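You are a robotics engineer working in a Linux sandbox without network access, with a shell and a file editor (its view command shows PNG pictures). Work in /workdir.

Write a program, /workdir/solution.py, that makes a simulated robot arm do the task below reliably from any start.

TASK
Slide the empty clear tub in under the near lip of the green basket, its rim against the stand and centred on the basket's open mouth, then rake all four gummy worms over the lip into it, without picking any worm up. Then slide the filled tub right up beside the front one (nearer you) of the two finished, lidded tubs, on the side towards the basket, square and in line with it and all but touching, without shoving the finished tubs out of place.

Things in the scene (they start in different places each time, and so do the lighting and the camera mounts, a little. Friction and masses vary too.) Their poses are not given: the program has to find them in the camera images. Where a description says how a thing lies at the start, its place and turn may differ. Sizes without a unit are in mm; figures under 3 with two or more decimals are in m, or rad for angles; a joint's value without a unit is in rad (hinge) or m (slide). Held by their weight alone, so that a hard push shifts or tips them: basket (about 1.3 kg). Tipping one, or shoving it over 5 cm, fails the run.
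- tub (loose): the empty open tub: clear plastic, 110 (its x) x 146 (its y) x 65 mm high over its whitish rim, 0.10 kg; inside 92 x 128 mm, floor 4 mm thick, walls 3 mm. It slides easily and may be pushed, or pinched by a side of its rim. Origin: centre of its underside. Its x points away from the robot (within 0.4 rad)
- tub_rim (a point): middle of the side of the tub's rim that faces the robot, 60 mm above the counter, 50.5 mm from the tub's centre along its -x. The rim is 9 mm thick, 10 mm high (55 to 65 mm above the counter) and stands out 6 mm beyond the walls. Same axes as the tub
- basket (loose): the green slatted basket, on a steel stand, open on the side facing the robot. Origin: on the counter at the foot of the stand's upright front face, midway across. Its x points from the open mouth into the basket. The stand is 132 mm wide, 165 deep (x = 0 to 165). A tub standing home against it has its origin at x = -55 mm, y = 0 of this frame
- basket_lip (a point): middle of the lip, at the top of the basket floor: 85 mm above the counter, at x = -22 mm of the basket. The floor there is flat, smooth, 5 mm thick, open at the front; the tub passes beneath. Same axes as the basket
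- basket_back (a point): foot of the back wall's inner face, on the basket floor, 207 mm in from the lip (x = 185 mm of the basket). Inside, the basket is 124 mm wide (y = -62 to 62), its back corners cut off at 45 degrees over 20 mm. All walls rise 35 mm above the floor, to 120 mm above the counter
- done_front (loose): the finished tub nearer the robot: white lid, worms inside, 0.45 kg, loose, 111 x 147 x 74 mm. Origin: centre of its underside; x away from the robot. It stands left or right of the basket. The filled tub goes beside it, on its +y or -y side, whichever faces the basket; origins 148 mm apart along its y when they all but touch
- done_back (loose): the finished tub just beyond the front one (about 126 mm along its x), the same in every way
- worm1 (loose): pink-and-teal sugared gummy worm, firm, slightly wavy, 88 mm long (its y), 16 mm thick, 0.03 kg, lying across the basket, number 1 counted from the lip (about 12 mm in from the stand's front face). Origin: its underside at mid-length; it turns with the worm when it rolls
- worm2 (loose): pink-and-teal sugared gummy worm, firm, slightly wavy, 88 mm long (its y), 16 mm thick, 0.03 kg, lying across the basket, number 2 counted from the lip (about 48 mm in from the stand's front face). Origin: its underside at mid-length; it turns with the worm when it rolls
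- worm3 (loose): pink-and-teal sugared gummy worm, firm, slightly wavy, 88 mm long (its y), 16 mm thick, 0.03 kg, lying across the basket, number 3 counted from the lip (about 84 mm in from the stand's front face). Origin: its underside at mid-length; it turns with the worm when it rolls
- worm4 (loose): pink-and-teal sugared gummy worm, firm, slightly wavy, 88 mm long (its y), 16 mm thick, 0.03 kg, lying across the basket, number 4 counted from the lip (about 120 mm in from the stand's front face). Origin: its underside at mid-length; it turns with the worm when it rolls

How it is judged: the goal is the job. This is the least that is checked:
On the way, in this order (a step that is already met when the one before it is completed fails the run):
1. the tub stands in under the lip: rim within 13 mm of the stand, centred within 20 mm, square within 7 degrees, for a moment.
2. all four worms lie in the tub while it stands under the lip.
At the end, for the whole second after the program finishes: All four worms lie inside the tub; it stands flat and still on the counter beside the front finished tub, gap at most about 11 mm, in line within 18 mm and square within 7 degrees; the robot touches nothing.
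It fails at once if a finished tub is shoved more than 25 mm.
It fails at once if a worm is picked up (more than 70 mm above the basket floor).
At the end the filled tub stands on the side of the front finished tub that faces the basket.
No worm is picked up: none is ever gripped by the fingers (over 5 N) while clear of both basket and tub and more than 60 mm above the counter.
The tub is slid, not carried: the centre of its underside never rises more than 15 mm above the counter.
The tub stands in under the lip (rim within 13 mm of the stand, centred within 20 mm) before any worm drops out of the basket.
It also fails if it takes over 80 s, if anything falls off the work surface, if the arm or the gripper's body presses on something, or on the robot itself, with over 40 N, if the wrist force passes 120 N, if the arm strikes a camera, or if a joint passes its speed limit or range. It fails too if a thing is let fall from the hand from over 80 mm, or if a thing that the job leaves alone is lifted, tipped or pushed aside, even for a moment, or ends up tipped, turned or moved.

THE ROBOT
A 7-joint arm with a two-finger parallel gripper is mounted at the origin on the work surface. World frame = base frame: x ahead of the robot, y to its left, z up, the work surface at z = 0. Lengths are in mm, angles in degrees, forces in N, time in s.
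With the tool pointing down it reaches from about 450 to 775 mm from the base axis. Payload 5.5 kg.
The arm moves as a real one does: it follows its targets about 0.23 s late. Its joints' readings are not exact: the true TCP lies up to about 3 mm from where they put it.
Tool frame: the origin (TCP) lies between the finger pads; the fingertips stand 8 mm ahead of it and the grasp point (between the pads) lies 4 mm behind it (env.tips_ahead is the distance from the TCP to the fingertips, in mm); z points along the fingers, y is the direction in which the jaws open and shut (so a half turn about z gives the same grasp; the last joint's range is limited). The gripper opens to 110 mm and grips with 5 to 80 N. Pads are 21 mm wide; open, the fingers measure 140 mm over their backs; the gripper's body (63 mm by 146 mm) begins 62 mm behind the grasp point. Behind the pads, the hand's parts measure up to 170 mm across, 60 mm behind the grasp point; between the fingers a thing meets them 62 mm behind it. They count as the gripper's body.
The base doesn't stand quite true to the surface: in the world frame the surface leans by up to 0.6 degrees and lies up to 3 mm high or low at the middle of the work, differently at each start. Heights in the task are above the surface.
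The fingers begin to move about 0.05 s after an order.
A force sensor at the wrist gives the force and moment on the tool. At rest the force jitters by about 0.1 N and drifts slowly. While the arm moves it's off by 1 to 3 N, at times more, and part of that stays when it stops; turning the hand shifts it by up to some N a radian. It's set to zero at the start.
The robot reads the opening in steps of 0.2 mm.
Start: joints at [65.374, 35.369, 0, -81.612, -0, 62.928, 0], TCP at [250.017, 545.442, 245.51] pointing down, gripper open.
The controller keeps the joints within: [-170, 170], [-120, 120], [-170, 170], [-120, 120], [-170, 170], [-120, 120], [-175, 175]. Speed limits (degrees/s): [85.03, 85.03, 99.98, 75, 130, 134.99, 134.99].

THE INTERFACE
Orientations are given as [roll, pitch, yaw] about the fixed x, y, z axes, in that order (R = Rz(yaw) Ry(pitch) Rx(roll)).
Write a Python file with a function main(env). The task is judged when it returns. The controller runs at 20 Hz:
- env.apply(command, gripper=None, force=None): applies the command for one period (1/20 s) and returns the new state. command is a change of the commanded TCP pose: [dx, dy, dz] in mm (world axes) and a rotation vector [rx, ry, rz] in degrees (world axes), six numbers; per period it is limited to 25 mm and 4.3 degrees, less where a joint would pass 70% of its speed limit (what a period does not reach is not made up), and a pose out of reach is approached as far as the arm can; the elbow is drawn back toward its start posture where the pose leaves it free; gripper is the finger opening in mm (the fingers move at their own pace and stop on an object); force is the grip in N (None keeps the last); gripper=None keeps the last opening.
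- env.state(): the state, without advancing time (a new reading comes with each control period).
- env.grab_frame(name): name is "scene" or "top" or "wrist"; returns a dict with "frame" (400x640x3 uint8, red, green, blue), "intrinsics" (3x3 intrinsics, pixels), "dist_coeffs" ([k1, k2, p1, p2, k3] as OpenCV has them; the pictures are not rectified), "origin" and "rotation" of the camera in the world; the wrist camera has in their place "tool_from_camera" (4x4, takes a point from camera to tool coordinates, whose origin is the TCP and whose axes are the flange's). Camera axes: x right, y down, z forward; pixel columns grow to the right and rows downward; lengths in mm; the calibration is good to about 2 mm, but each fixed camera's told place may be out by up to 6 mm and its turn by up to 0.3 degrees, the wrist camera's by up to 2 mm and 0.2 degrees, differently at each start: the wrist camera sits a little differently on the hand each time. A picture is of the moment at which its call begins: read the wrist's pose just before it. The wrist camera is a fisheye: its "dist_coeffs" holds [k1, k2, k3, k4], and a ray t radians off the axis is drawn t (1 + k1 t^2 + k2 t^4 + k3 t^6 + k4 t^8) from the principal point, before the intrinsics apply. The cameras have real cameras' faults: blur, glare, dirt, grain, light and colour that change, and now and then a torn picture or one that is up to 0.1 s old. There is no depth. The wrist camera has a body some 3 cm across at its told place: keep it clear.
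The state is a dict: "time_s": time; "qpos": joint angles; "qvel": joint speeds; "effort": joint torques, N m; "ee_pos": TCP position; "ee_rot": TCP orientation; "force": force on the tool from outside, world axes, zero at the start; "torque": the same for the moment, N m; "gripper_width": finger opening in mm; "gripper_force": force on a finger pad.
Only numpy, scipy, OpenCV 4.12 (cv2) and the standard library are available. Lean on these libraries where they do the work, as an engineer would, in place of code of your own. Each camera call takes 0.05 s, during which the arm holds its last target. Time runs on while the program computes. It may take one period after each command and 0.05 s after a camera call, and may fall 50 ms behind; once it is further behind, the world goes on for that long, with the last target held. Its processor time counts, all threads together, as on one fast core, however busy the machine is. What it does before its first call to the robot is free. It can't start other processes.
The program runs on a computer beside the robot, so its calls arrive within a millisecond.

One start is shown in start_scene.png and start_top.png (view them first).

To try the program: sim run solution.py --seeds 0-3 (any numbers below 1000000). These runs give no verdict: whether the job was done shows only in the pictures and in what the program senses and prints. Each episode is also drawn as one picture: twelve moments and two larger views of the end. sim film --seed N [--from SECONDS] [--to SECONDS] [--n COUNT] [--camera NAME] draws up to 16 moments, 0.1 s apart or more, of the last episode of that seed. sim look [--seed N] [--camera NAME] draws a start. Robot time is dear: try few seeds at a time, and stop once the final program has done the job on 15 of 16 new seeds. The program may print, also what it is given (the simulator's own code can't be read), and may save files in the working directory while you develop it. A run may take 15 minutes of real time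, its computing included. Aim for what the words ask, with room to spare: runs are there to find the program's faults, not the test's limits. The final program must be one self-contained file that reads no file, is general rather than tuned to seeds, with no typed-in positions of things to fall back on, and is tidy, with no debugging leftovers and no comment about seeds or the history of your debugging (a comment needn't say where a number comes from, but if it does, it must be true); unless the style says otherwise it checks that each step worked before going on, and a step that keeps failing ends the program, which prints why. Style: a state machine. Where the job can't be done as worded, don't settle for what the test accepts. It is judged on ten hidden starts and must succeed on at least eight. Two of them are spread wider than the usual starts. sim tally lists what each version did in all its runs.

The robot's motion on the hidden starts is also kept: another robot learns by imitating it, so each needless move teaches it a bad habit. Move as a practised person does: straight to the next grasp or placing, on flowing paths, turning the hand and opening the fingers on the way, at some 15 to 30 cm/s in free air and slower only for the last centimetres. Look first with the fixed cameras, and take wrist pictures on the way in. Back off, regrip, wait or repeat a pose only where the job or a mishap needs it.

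View /workdir/start_scene.png

View /workdir/start_top.png

```bash
cd /workdir; ls -la; sim --help; sim run --help; sim look --help; sim film --help; nproc; python3 -c "import cv2,scipy,numpy;print(cv2.__version__,scipy.__version__,numpy.__version__)"
```

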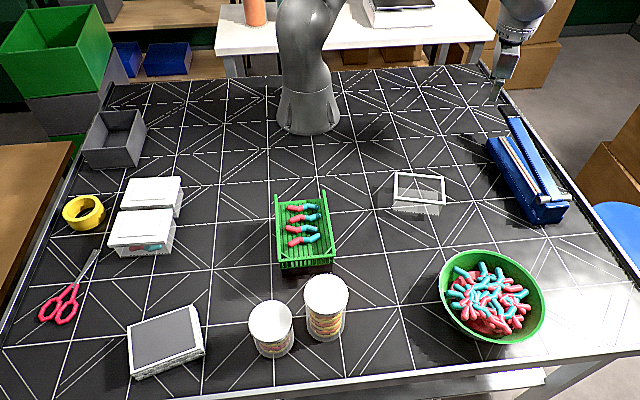

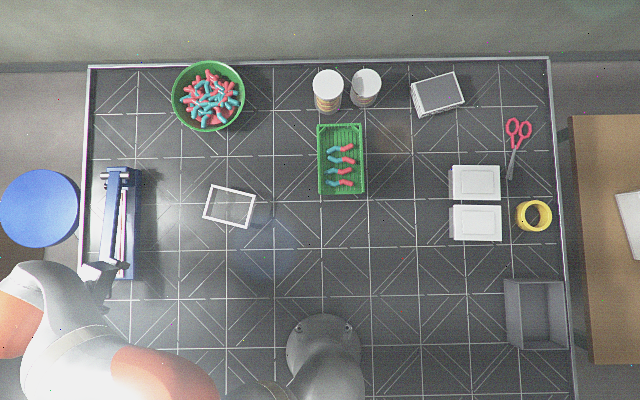

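```text
total 1028
drwxr-xr-x  3 agent agent   4096 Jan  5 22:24 .
drwxr-xr-x 23 root  root    4096 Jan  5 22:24 ..
drwxr-xr-x  2 agent agent   4096 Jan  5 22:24 pics
-rw-r--r--  1 agent agent 518256 Jan  1  1970 start_scene.png
-rw-r--r--  1 agent agent 516335 Jan  1  1970 start_top.png
usage: sim [-h] {run,look,film,tally} ...

positional arguments:
  {run,look,film,tally}

options:
  -h, --help            show this help message and exit
usage: sim run [-h] [--seeds SEEDS] [--film] program

positional arguments:
  program

options:
  -h, --help     show this help message and exit
  --seeds SEEDS
  --film
usage: sim look [-h] [--seed SEED] [--camera CAMERA]

options:
  -h, --help       show this help message and exit
  --seed SEED
  --camera CAMERA
usage: sim film [-h] [--seed SEED] [--from START] [--to STOP] [--n N]
                [--camera CAMERA]

options:
  -h, --help       show this help message and exit
  --seed SEED
  --from START
  --to STOP
  --n N
  --camera CAMERA
4
4.12.0 1.16.1 2.3.5
```

```bash
cd /workdir; mkdir -p data; cat > cap.py <<'E'
import numpy as np, pickle, os, time
def main(env):
    d={'state':env.state()}
    for n in ('top','scene','wrist'):
        d[n]=[env.grab_frame(n) for _ in range(3 if n!='wrist' else 1)]
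    k=int(abs(d['top'][0]['origin'][0])*1000)%100000
    pickle.dump(d,open(f'data/cap_{k}.pkl','wb'))
    print('key',k, env.tips_ahead, [a for a in dir(env) if not a.startswith('_')])
    np.set_printoptions(precision=3,suppress=True)
    print(d['state'])
    for n in ('top','scene','wrist'):
        print(n,{a:np.array(b) for a,b in d[n][0].items() if a!='frame'})
E
time sim run cap.py --seeds 0-3; ls data pics; time sim look --seed 4; ls pics
```

```text
seed 0: ran (1.65 s)
  peaks (forces smoothed over 0.04 s; joint_speed as a share of its limit): {'wrist_N': 0.04, 'joint_speed': 0.0}
  printed:
    key 90404 8.0 ['Unreachable', 'apply', 'grab_frame', 'state', 'tips_ahead']
    {'time_s': 0.0, 'qpos': array([ 65.373,  35.368,   0.003, -81.612,  -0.   ,  62.924,   0.003]), 'qvel': array([-0.225, -0.084, -0.187,  0.011,  0.103,  0.328,  0.024]), 'effort': array([ -0.171, -60.174,  -0.604,  24.627,  -0.657,   0.022,   0.013]), 'ee_pos': array([250.016, 545.468, 245.521]), 'ee_rot': array([ 179.998,    0.096, -114.627]), 'force': array([0., 0., 0.]), 'torque': array([-0.001, -0.001, -0.002]), 'gripper_force': 0.0, 'gripper_width': 110.432}
    top {'intrinsics': array([[366.18,   0.  , 321.49],
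           [  0.  , 366.23, 195.12],
           [  0.  ,   0.  ,   1.  ]]), 'dist_coeffs': array([-0.033,  0.037,  0.   , -0.   , -0.013]), 'origin': array([ 390.405,  -26.664, 1215.014]), 'rotation': array([-173.698,    0.204,  -90.421])}
    scene {'intrinsics': array([[383.956,   0.   , 321.617],
           [  0.   , 384.072, 199.961],
           [  0.   ,   0.   ,   1.   ]]), 'dist_coeffs': array([0., 0., 0., 0., 0.]), 'origin': array([1175.794,  -66.85 ,  893.76 ]), 'rotation': array([-140.431,   -0.633,   85.765])}
    wrist {'intrinsics': array([[419.3,   0. , 319.5],
           [  0. , 419. , 199.5],
           [  0. ,   0. ,   1. ]]), 'dist_coeffs': array([-0.012,  0.   ,  0.   ,  0.   ]), 'tool_from_camera': array([[  -0.   ,    0.964,    0.265,  -66.844],
           [  -1.   ,    0.   ,   -0.001,   22.365],
           [  -0.001,   -0.265,    0.964, -130.862],
           [   0.   ,    0.   ,    0.   ,    1.   ]])}
seed 1: ran (1.65 s)
  peaks (forces smoothed over 0.04 s; joint_speed as a share of its limit): {'wrist_N': 0.03, 'joint_speed': 0.0}
  printed:
    key 82910 8.0 ['Unreachable', 'apply', 'grab_frame', 'state', 'tips_ahead']
    {'time_s': 0.0, 'qpos': array([ 65.375,  35.369,   0.   , -81.613,   0.   ,  62.929,  -0.001]), 'qvel': array([-0.199, -0.035,  0.257,  0.165,  0.14 ,  0.179,  0.103]), 'effort': array([ -0.458, -59.856,  -0.733,  24.786,  -0.662,  -0.003,   0.012]), 'ee_pos': array([250.004, 545.433, 245.496]), 'ee_rot': array([ 179.999,    0.089, -114.625]), 'force': array([0., 0., 0.]), 'torque': array([ 0.002, -0.005,  0.001]), 'gripper_force': 0.0, 'gripper_width': 110.432}
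    top {'intrinsics': array([[366.18,   0.  , 321.49],
           [  0.  , 366.23, 195.12],
           [  0.  ,   0.  ,   1.  ]]), 'dist_coeffs': array([-0.033,  0.037,  0.   , -0.   , -0.013]), 'origin': array([ 382.911,   -8.652, 1234.391]), 'rotation': array([-173.626,    0.138,  -91.151])}
    scene {'intrinsics': array([[383.956,   0.   , 321.617],
           [  0.   , 384.072, 199.961],
           [  0.   ,   0.   ,   1.   ]]), 'dist_coeffs': array([0., 0., 0., 0., 0.]), 'origin': array([1185.465,  -82.823,  847.446]), 'rotation': array([-138.712,   -0.329,   83.308])}
    wrist {'intrinsics': array([[419.3,   0. , 319.5],
           [  0. , 419. , 199.5],
           [  0. ,   0. ,   1. ]]), 'dist_coeffs': array([-0.012,  0.   ,  0.   ,  0.   ]), 'tool_from_camera': array([[  -0.   ,    0.964,    0.265,  -66.843],
           [  -1.   ,    0.   ,   -0.001,   22.363],
           [  -0.001,   -0.265,    0.964, -130.862],
           [   0.   ,    0.   ,    0.   ,    1.   ]])}
seed 2: ran (1.65 s)
  peaks (forces smoothed over 0.04 s; joint_speed as a share of its limit): {'wrist_N': 0.03, 'joint_speed': 0.0}
  printed:
    key 81939 8.0 ['Unreachable', 'apply', 'grab_frame', 'state', 'tips_ahead']
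    {'time_s': 0.0, 'qpos': array([ 65.377,  35.369,   0.001, -81.612,  -0.001,  62.93 ,   0.   ]), 'qvel': array([ 0.14 ,  0.084,  0.121, -0.181,  0.116,  0.011,  0.016]), 'effort': array([ -0.1  , -60.243,  -0.584,  24.593,  -0.649,   0.03 ,  -0.002]), 'ee_pos': array([249.983, 545.448, 245.504]), 'ee_rot': array([-180.   ,    0.089, -114.622]), 'force': array([0., 0., 0.]), 'torque': array([ 0.001,  0.003, -0.002]), 'gripper_force': 0.0, 'gripper_width': 110.432}
    top {'intrinsics': array([[366.18,   0.  , 321.49],
           [  0.  , 366.23, 195.12],
           [  0.  ,   0.  ,   1.  ]]), 'dist_coeffs': array([-0.033,  0.037,  0.   , -0.   , -0.013]), 'origin': array([ 381.94 ,   -0.965, 1238.038]), 'rotation': array([-173.325,   -1.12 ,  -89.169])}
    scene {'intrinsics': array([[383.956,   0.   , 321.617],
           [  0.   , 384.072, 199.961],
           [  0.   ,   0.   ,   1.   ]]), 'dist_coeffs': array([0., 0., 0., 0., 0.]), 'origin': array([1193.398,  -61.806,  877.544]), 'rotation': array([-140.159,    0.373,   86.16 ])}
    wrist {'intrinsics': array([[419.3,   0. , 319.5],
           [  0. , 419. , 199.5],
           [  0. ,   0. ,   1. ]]), 'dist_coeffs': array([-0.012,  0.   ,  0.   ,  0.   ]), 'tool_from_camera': array([[  -0.   ,    0.964,    0.265,  -66.844],
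           [  -1.   ,    0.   ,   -0.001,   22.358],
           [  -0.001,   -0.265,    0.964, -130.863],
           [   0.   ,    0.   ,    0.   ,    1.   ]])}
seed 3: ran (1.65 s)
  peaks (forces smoothed over 0.04 s; joint_speed as a share of its limit): {'wrist_N': 0.03, 'joint_speed': 0.0}
  printed:
    key 84862 8.0 ['Unreachable', 'apply', 'grab_frame', 'state', 'tips_ahead']
    {'time_s': 0.0, 'qpos': array([ 65.375,  35.369,  -0.   , -81.612,   0.003,  62.928,   0.001]), 'qvel': array([ 0.017,  0.128, -0.045, -0.115, -0.013, -0.119,  0.001]), 'effort': array([  0.462, -60.225,  -0.308,  24.584,  -0.621,   0.037,   0.015]), 'ee_pos': array([250.001, 545.451, 245.506]), 'ee_rot': array([ 179.998,    0.091, -114.627]), 'force': array([0., 0., 0.]), 'torque': array([-0.001, -0.002, -0.003]), 'gripper_force': 0.0, 'gripper_width': 110.432}
    top {'intrinsics': array([[366.18,   0.  , 321.49],
           [  0.  , 366.23, 195.12],
           [  0.  ,   0.  ,   1.  ]]), 'dist_coeffs': array([-0.033,  0.037,  0.   , -0.   , -0.013]), 'origin': array([ 384.862,  -12.735, 1236.145]), 'rotation': array([-174.568,    0.618,  -88.656])}
    scene {'intrinsics': array([[383.956,   0.   , 321.617],
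           [  0.   , 384.072, 199.961],
           [  0.   ,   0.   ,   1.   ]]), 'dist_coeffs': array([0., 0., 0., 0., 0.]), 'origin': array([1185.428,  -73.693,  882.779]), 'rotation': array([-140.701,    0.1  ,   85.455])}
    wrist {'intrinsics': array([[419.3,   0. , 319.5],
           [  0. , 419. , 199.5],
           [  0. ,   0. ,   1. ]]), 'dist_coeffs': array([-0.012,  0.   ,  0.   ,  0.   ]), 'tool_from_camera': array([[  -0.   ,    0.964,    0.265,  -66.843],
           [  -1.   ,    0.   ,   -0.001,   22.363],
           [  -0.001,   -0.265,    0.964, -130.862],
           [   0.   ,    0.   ,    0.   ,    1.   ]])}
4 run
data:
cap_81939.pkl
cap_82910.pkl
cap_84862.pkl
cap_90404.pkl

pics:
picture: /workdir/pics/look_1.png
look_1.png

real	0m6.855s
user	0m0.026s
sys	0m0.004s

real	0m2.535s
user	0m0.022s
sys	0m0.004s
```

```bash
cd /workdir; sed -i '/print(d/,$d' cap.py; sim run cap.py --seeds 4-15 | grep -E "key|seed" | awk '{print $1,$2}' | paste - - > keys.txt; cat keys.txt
mv data/cap_90404.pkl data/s0.pkl;mv data/cap_82910.pkl data/s1.pkl;mv data/cap_81939.pkl data/s2.pkl;mv data/cap_84862.pkl data/s3.pkl
while read a s b k; do mv data/cap_$k.pkl data/s${s%:}.pkl; done < keys.txt
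python3 -c "
import pickle,cv2,numpy as np
for n in ('top','scene'):
  for p in range(2):
    im=[pickle.load(open(f'data/s{i}.pkl','rb'))[n][0]['frame'][...,::-1] for i in range(8*p,8*p+8)]
    im.append(im[0]*0)
    cv2.imwrite(f'pics/{n}{p}.png',np.vstack([np.hstack(im[i*3:i*3+3]) for i in range(3)]))
cv2.imwrite('pics/w.png',pickle.load(open(f'data/s0.pkl','rb'))['wrist'][0]['frame'][...,::-1])
"
```

View /workdir/pics/top0.png

View /workdir/pics/top1.png

View /workdir/pics/scene0.png

View /workdir/pics/w.png

```text
seed 4:	key 81026
seed 5:	key 82868
seed 6:	key 18565
seed 7:	key 63780
seed 8:	key 8920
seed 9:	key 91380
seed 10:	key 17960
seed 11:	key 74824
seed 12:	key 84214
seed 13:	key 14187
seed 14:	key 98164
seed 15:	key 77894
```

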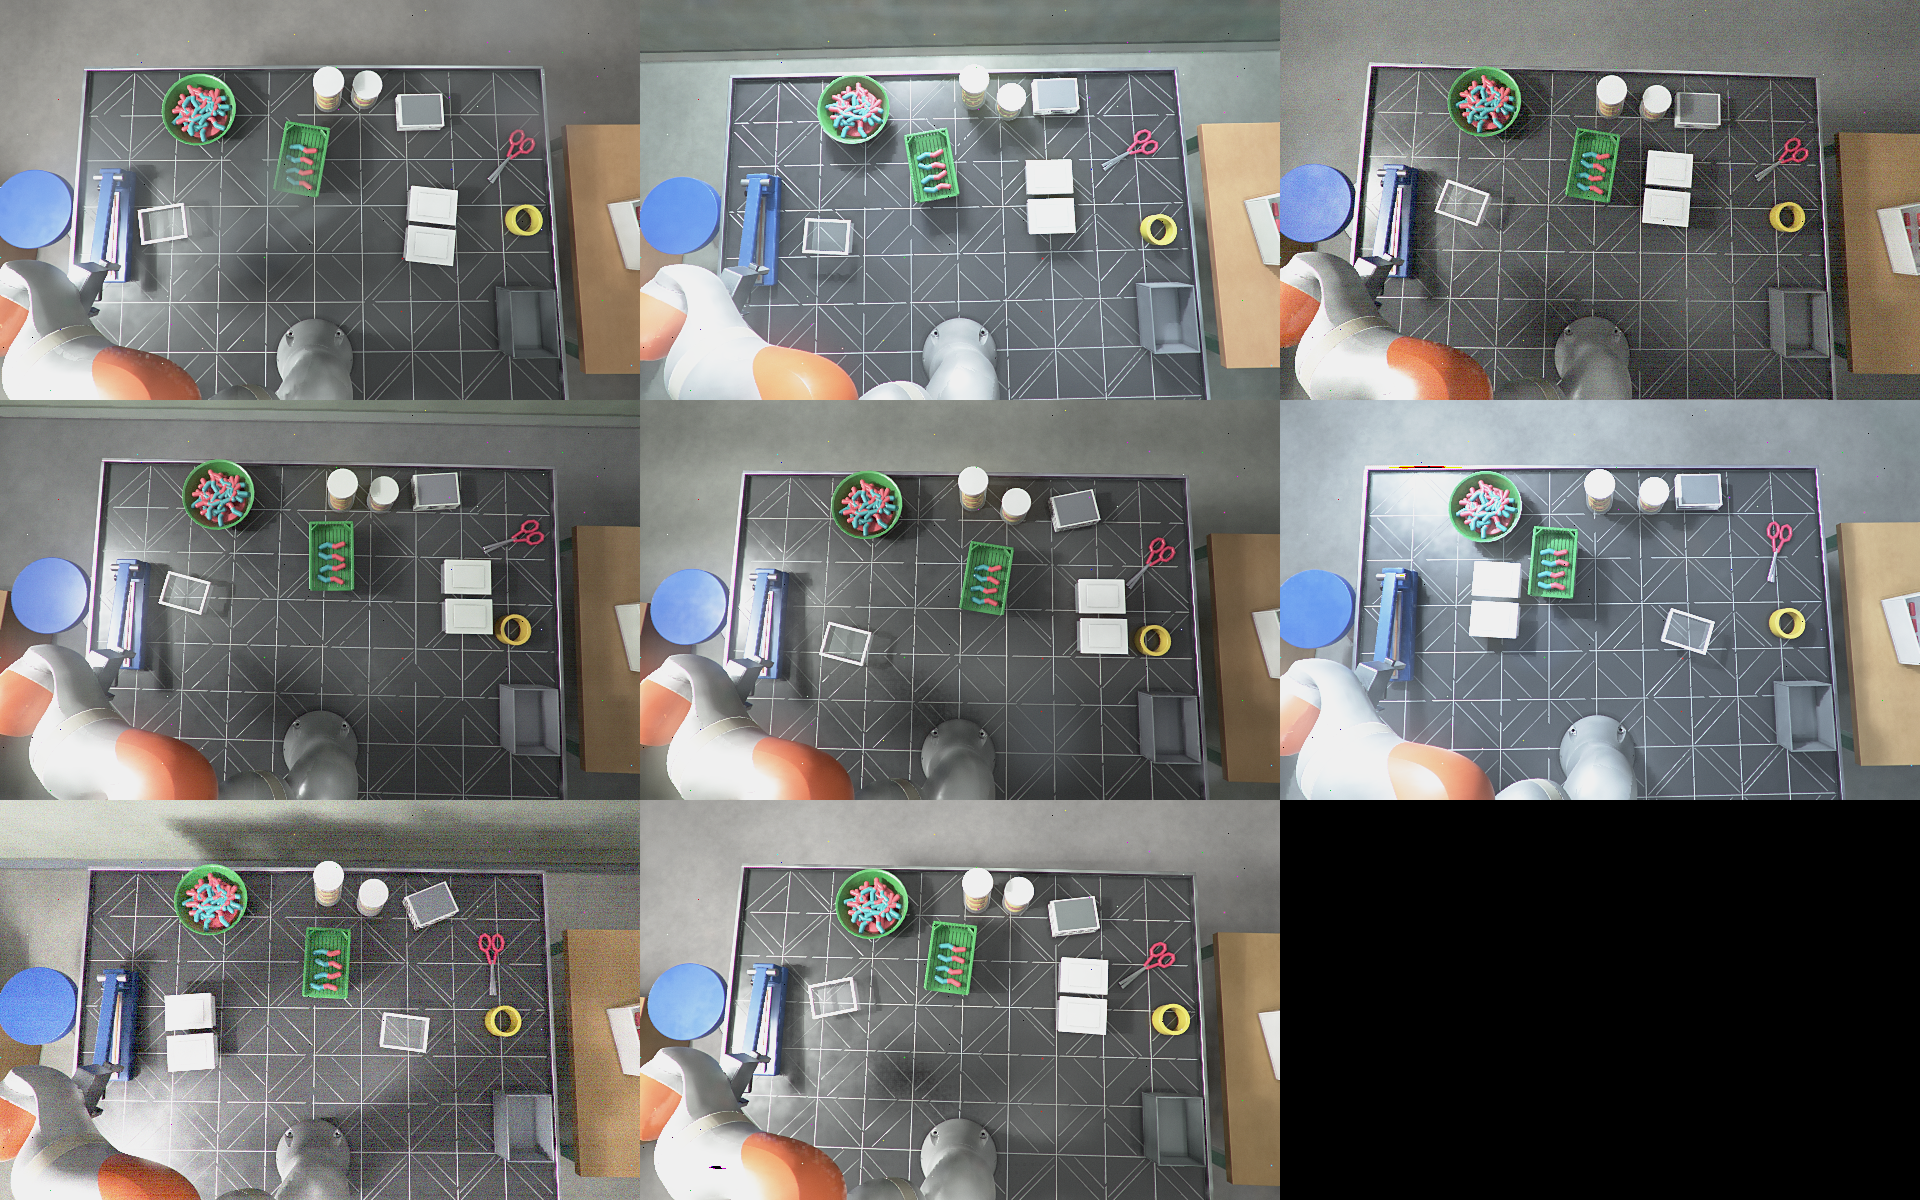

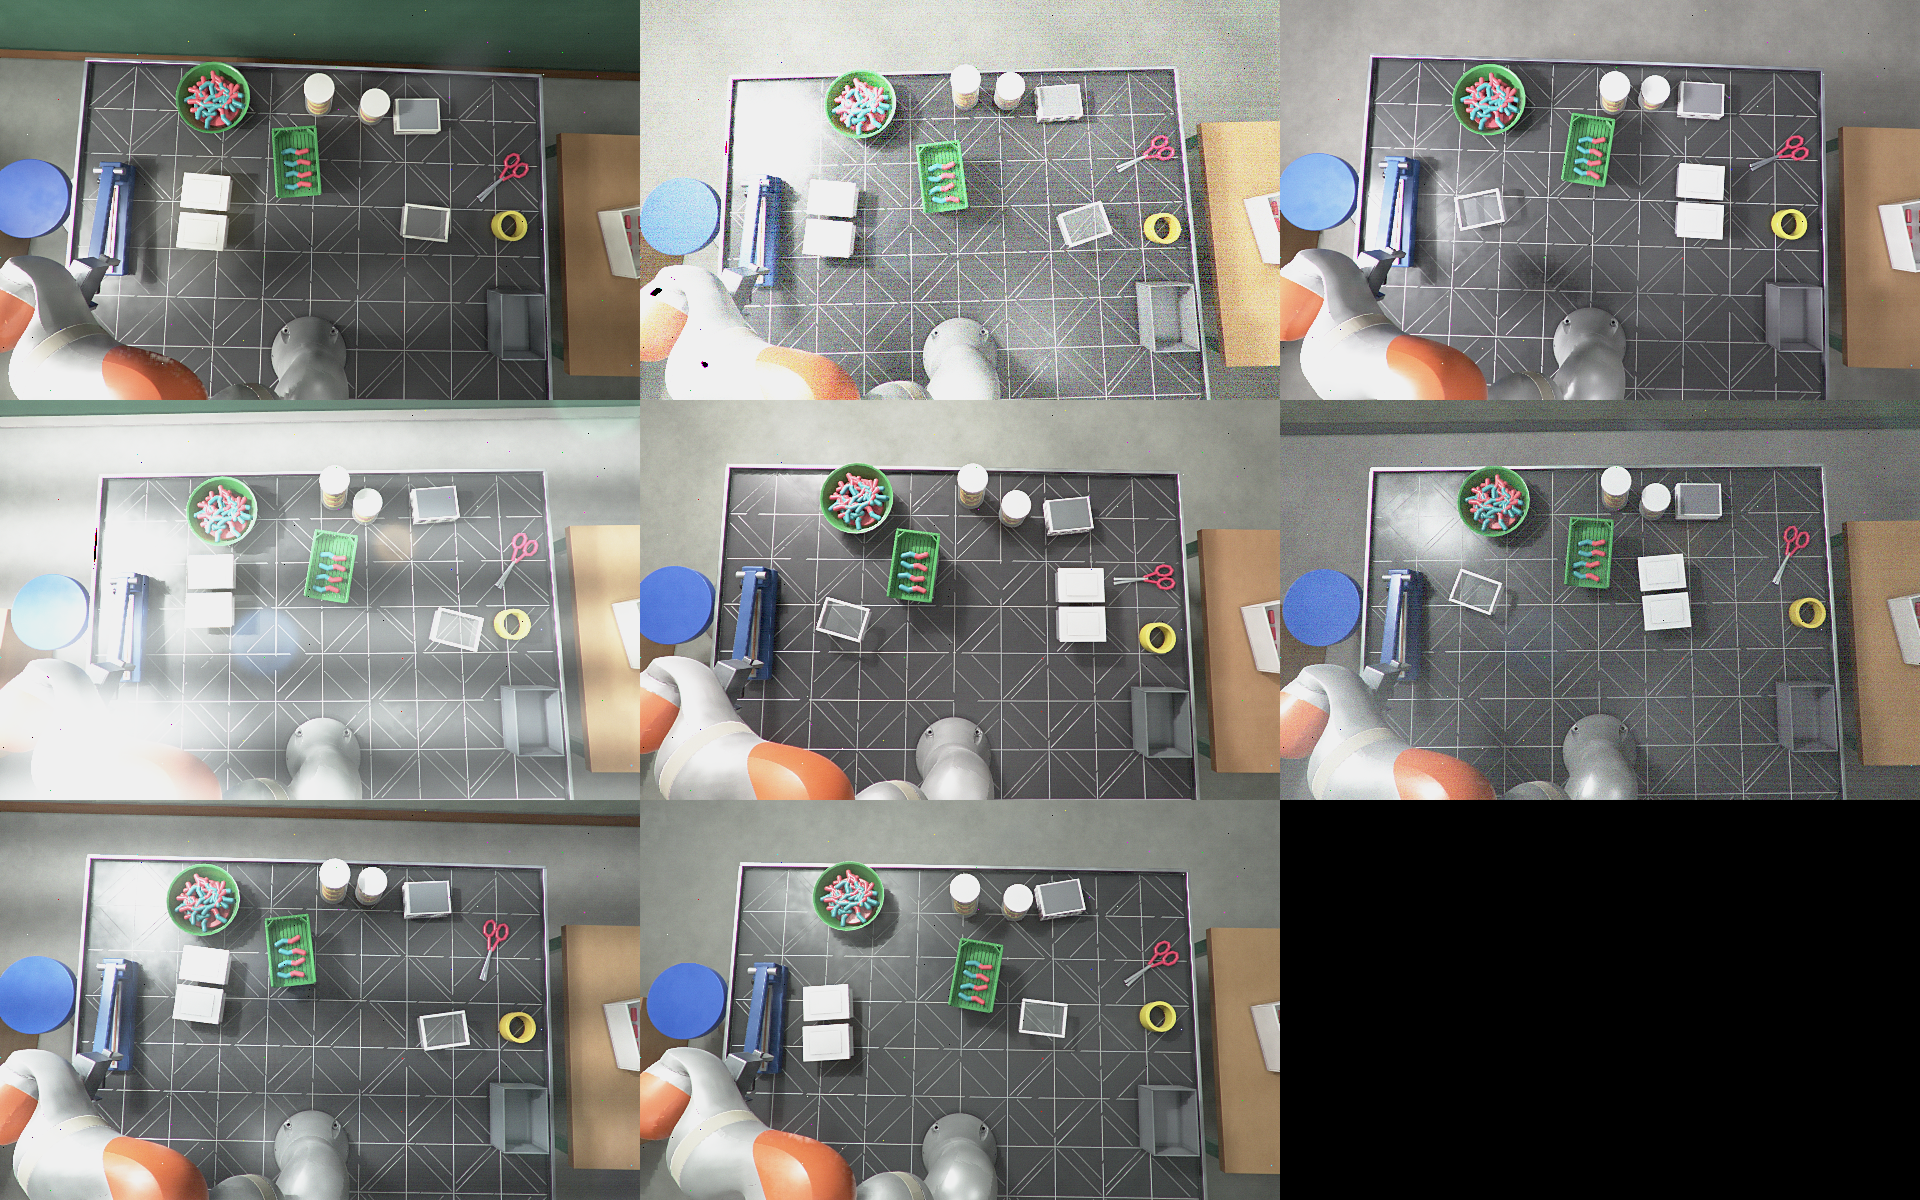

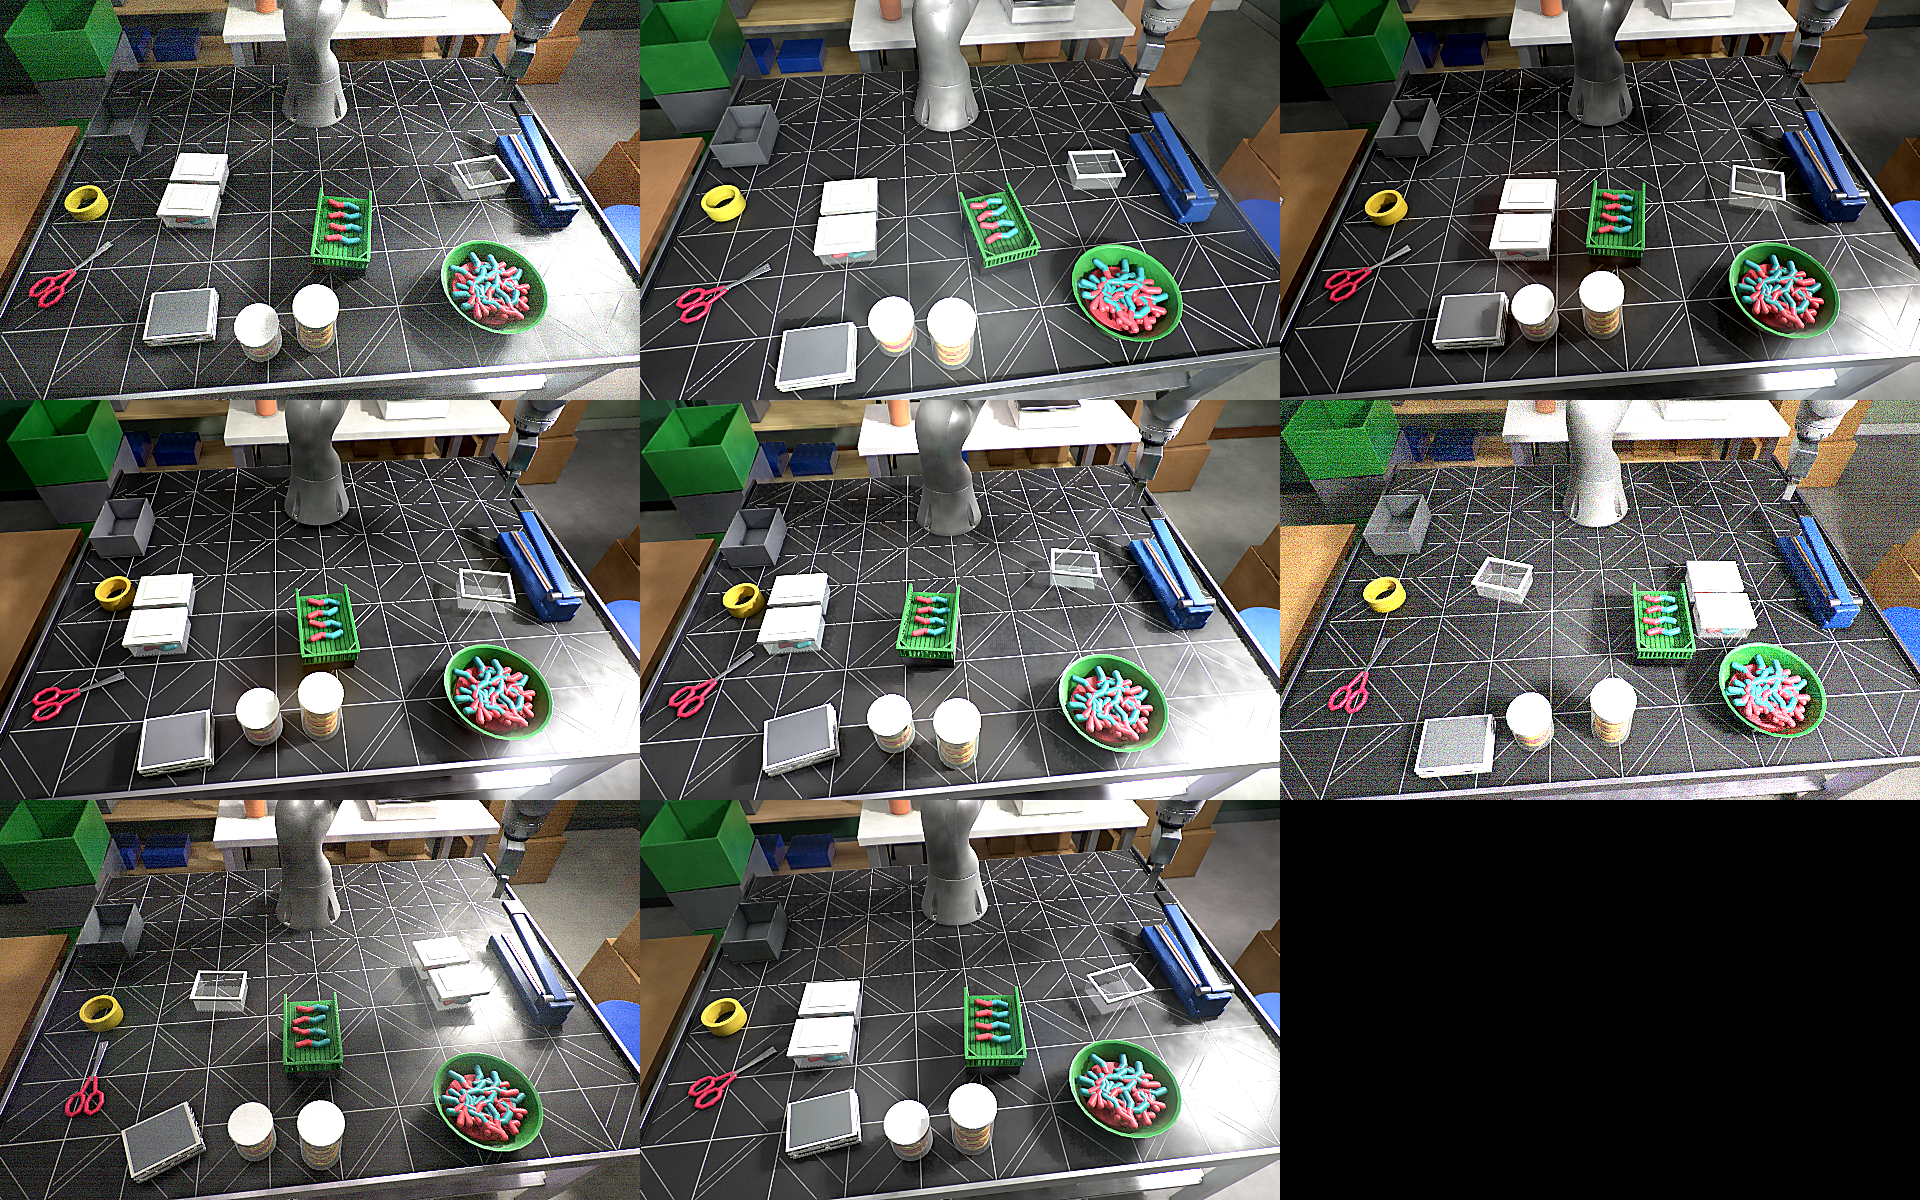

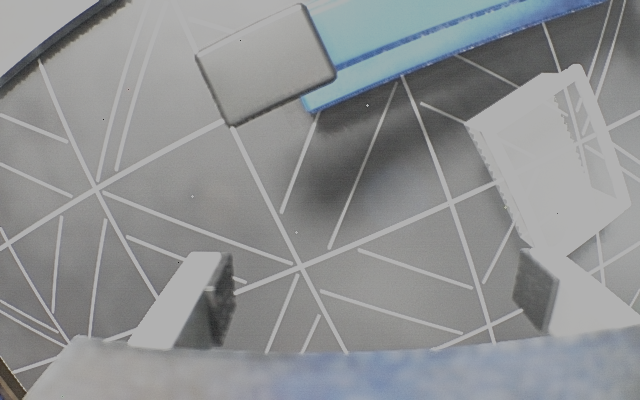

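```bash
cd /workdir; cat > ex.py <<'E'
import pickle,cv2,numpy as np
from scipy.spatial.transform import Rotation as Ro
def proj(f,P):
    R=Ro.from_euler('xyz',f['rotation'],degrees=True).as_matrix()
    p=(P-f['origin'])@R
    return cv2.projectPoints(p.reshape(-1,3),np.zeros(3),np.zeros(3),np.array(f['intrinsics']),np.array(f['dist_coeffs']))[0].reshape(P.shape[:-1]+(2,)).astype('f4')
rows=[]
for s in (2,5,9,11):
    d=pickle.load(open(f'data/s{s}.pkl','rb'));r=[]
    for n in ('top','scene'):
        X,Y=np.meshgrid(np.arange(800,330,-1.2),np.arange(560,-560,-1.2),indexing='ij')
        m=proj(d[n][0],np.dstack([X,Y,X*0+74]))
        im=np.mean([f['frame'] for f in d[n]],0).astype('u1')
        r.append(cv2.remap(im,m,None,cv2.INTER_CUBIC)[...,::-1])
    rows.append(np.hstack(r))
cv2.imwrite('pics/a.png',np.vstack(rows))
E
python3 ex.py
```

View /workdir/pics/a.png

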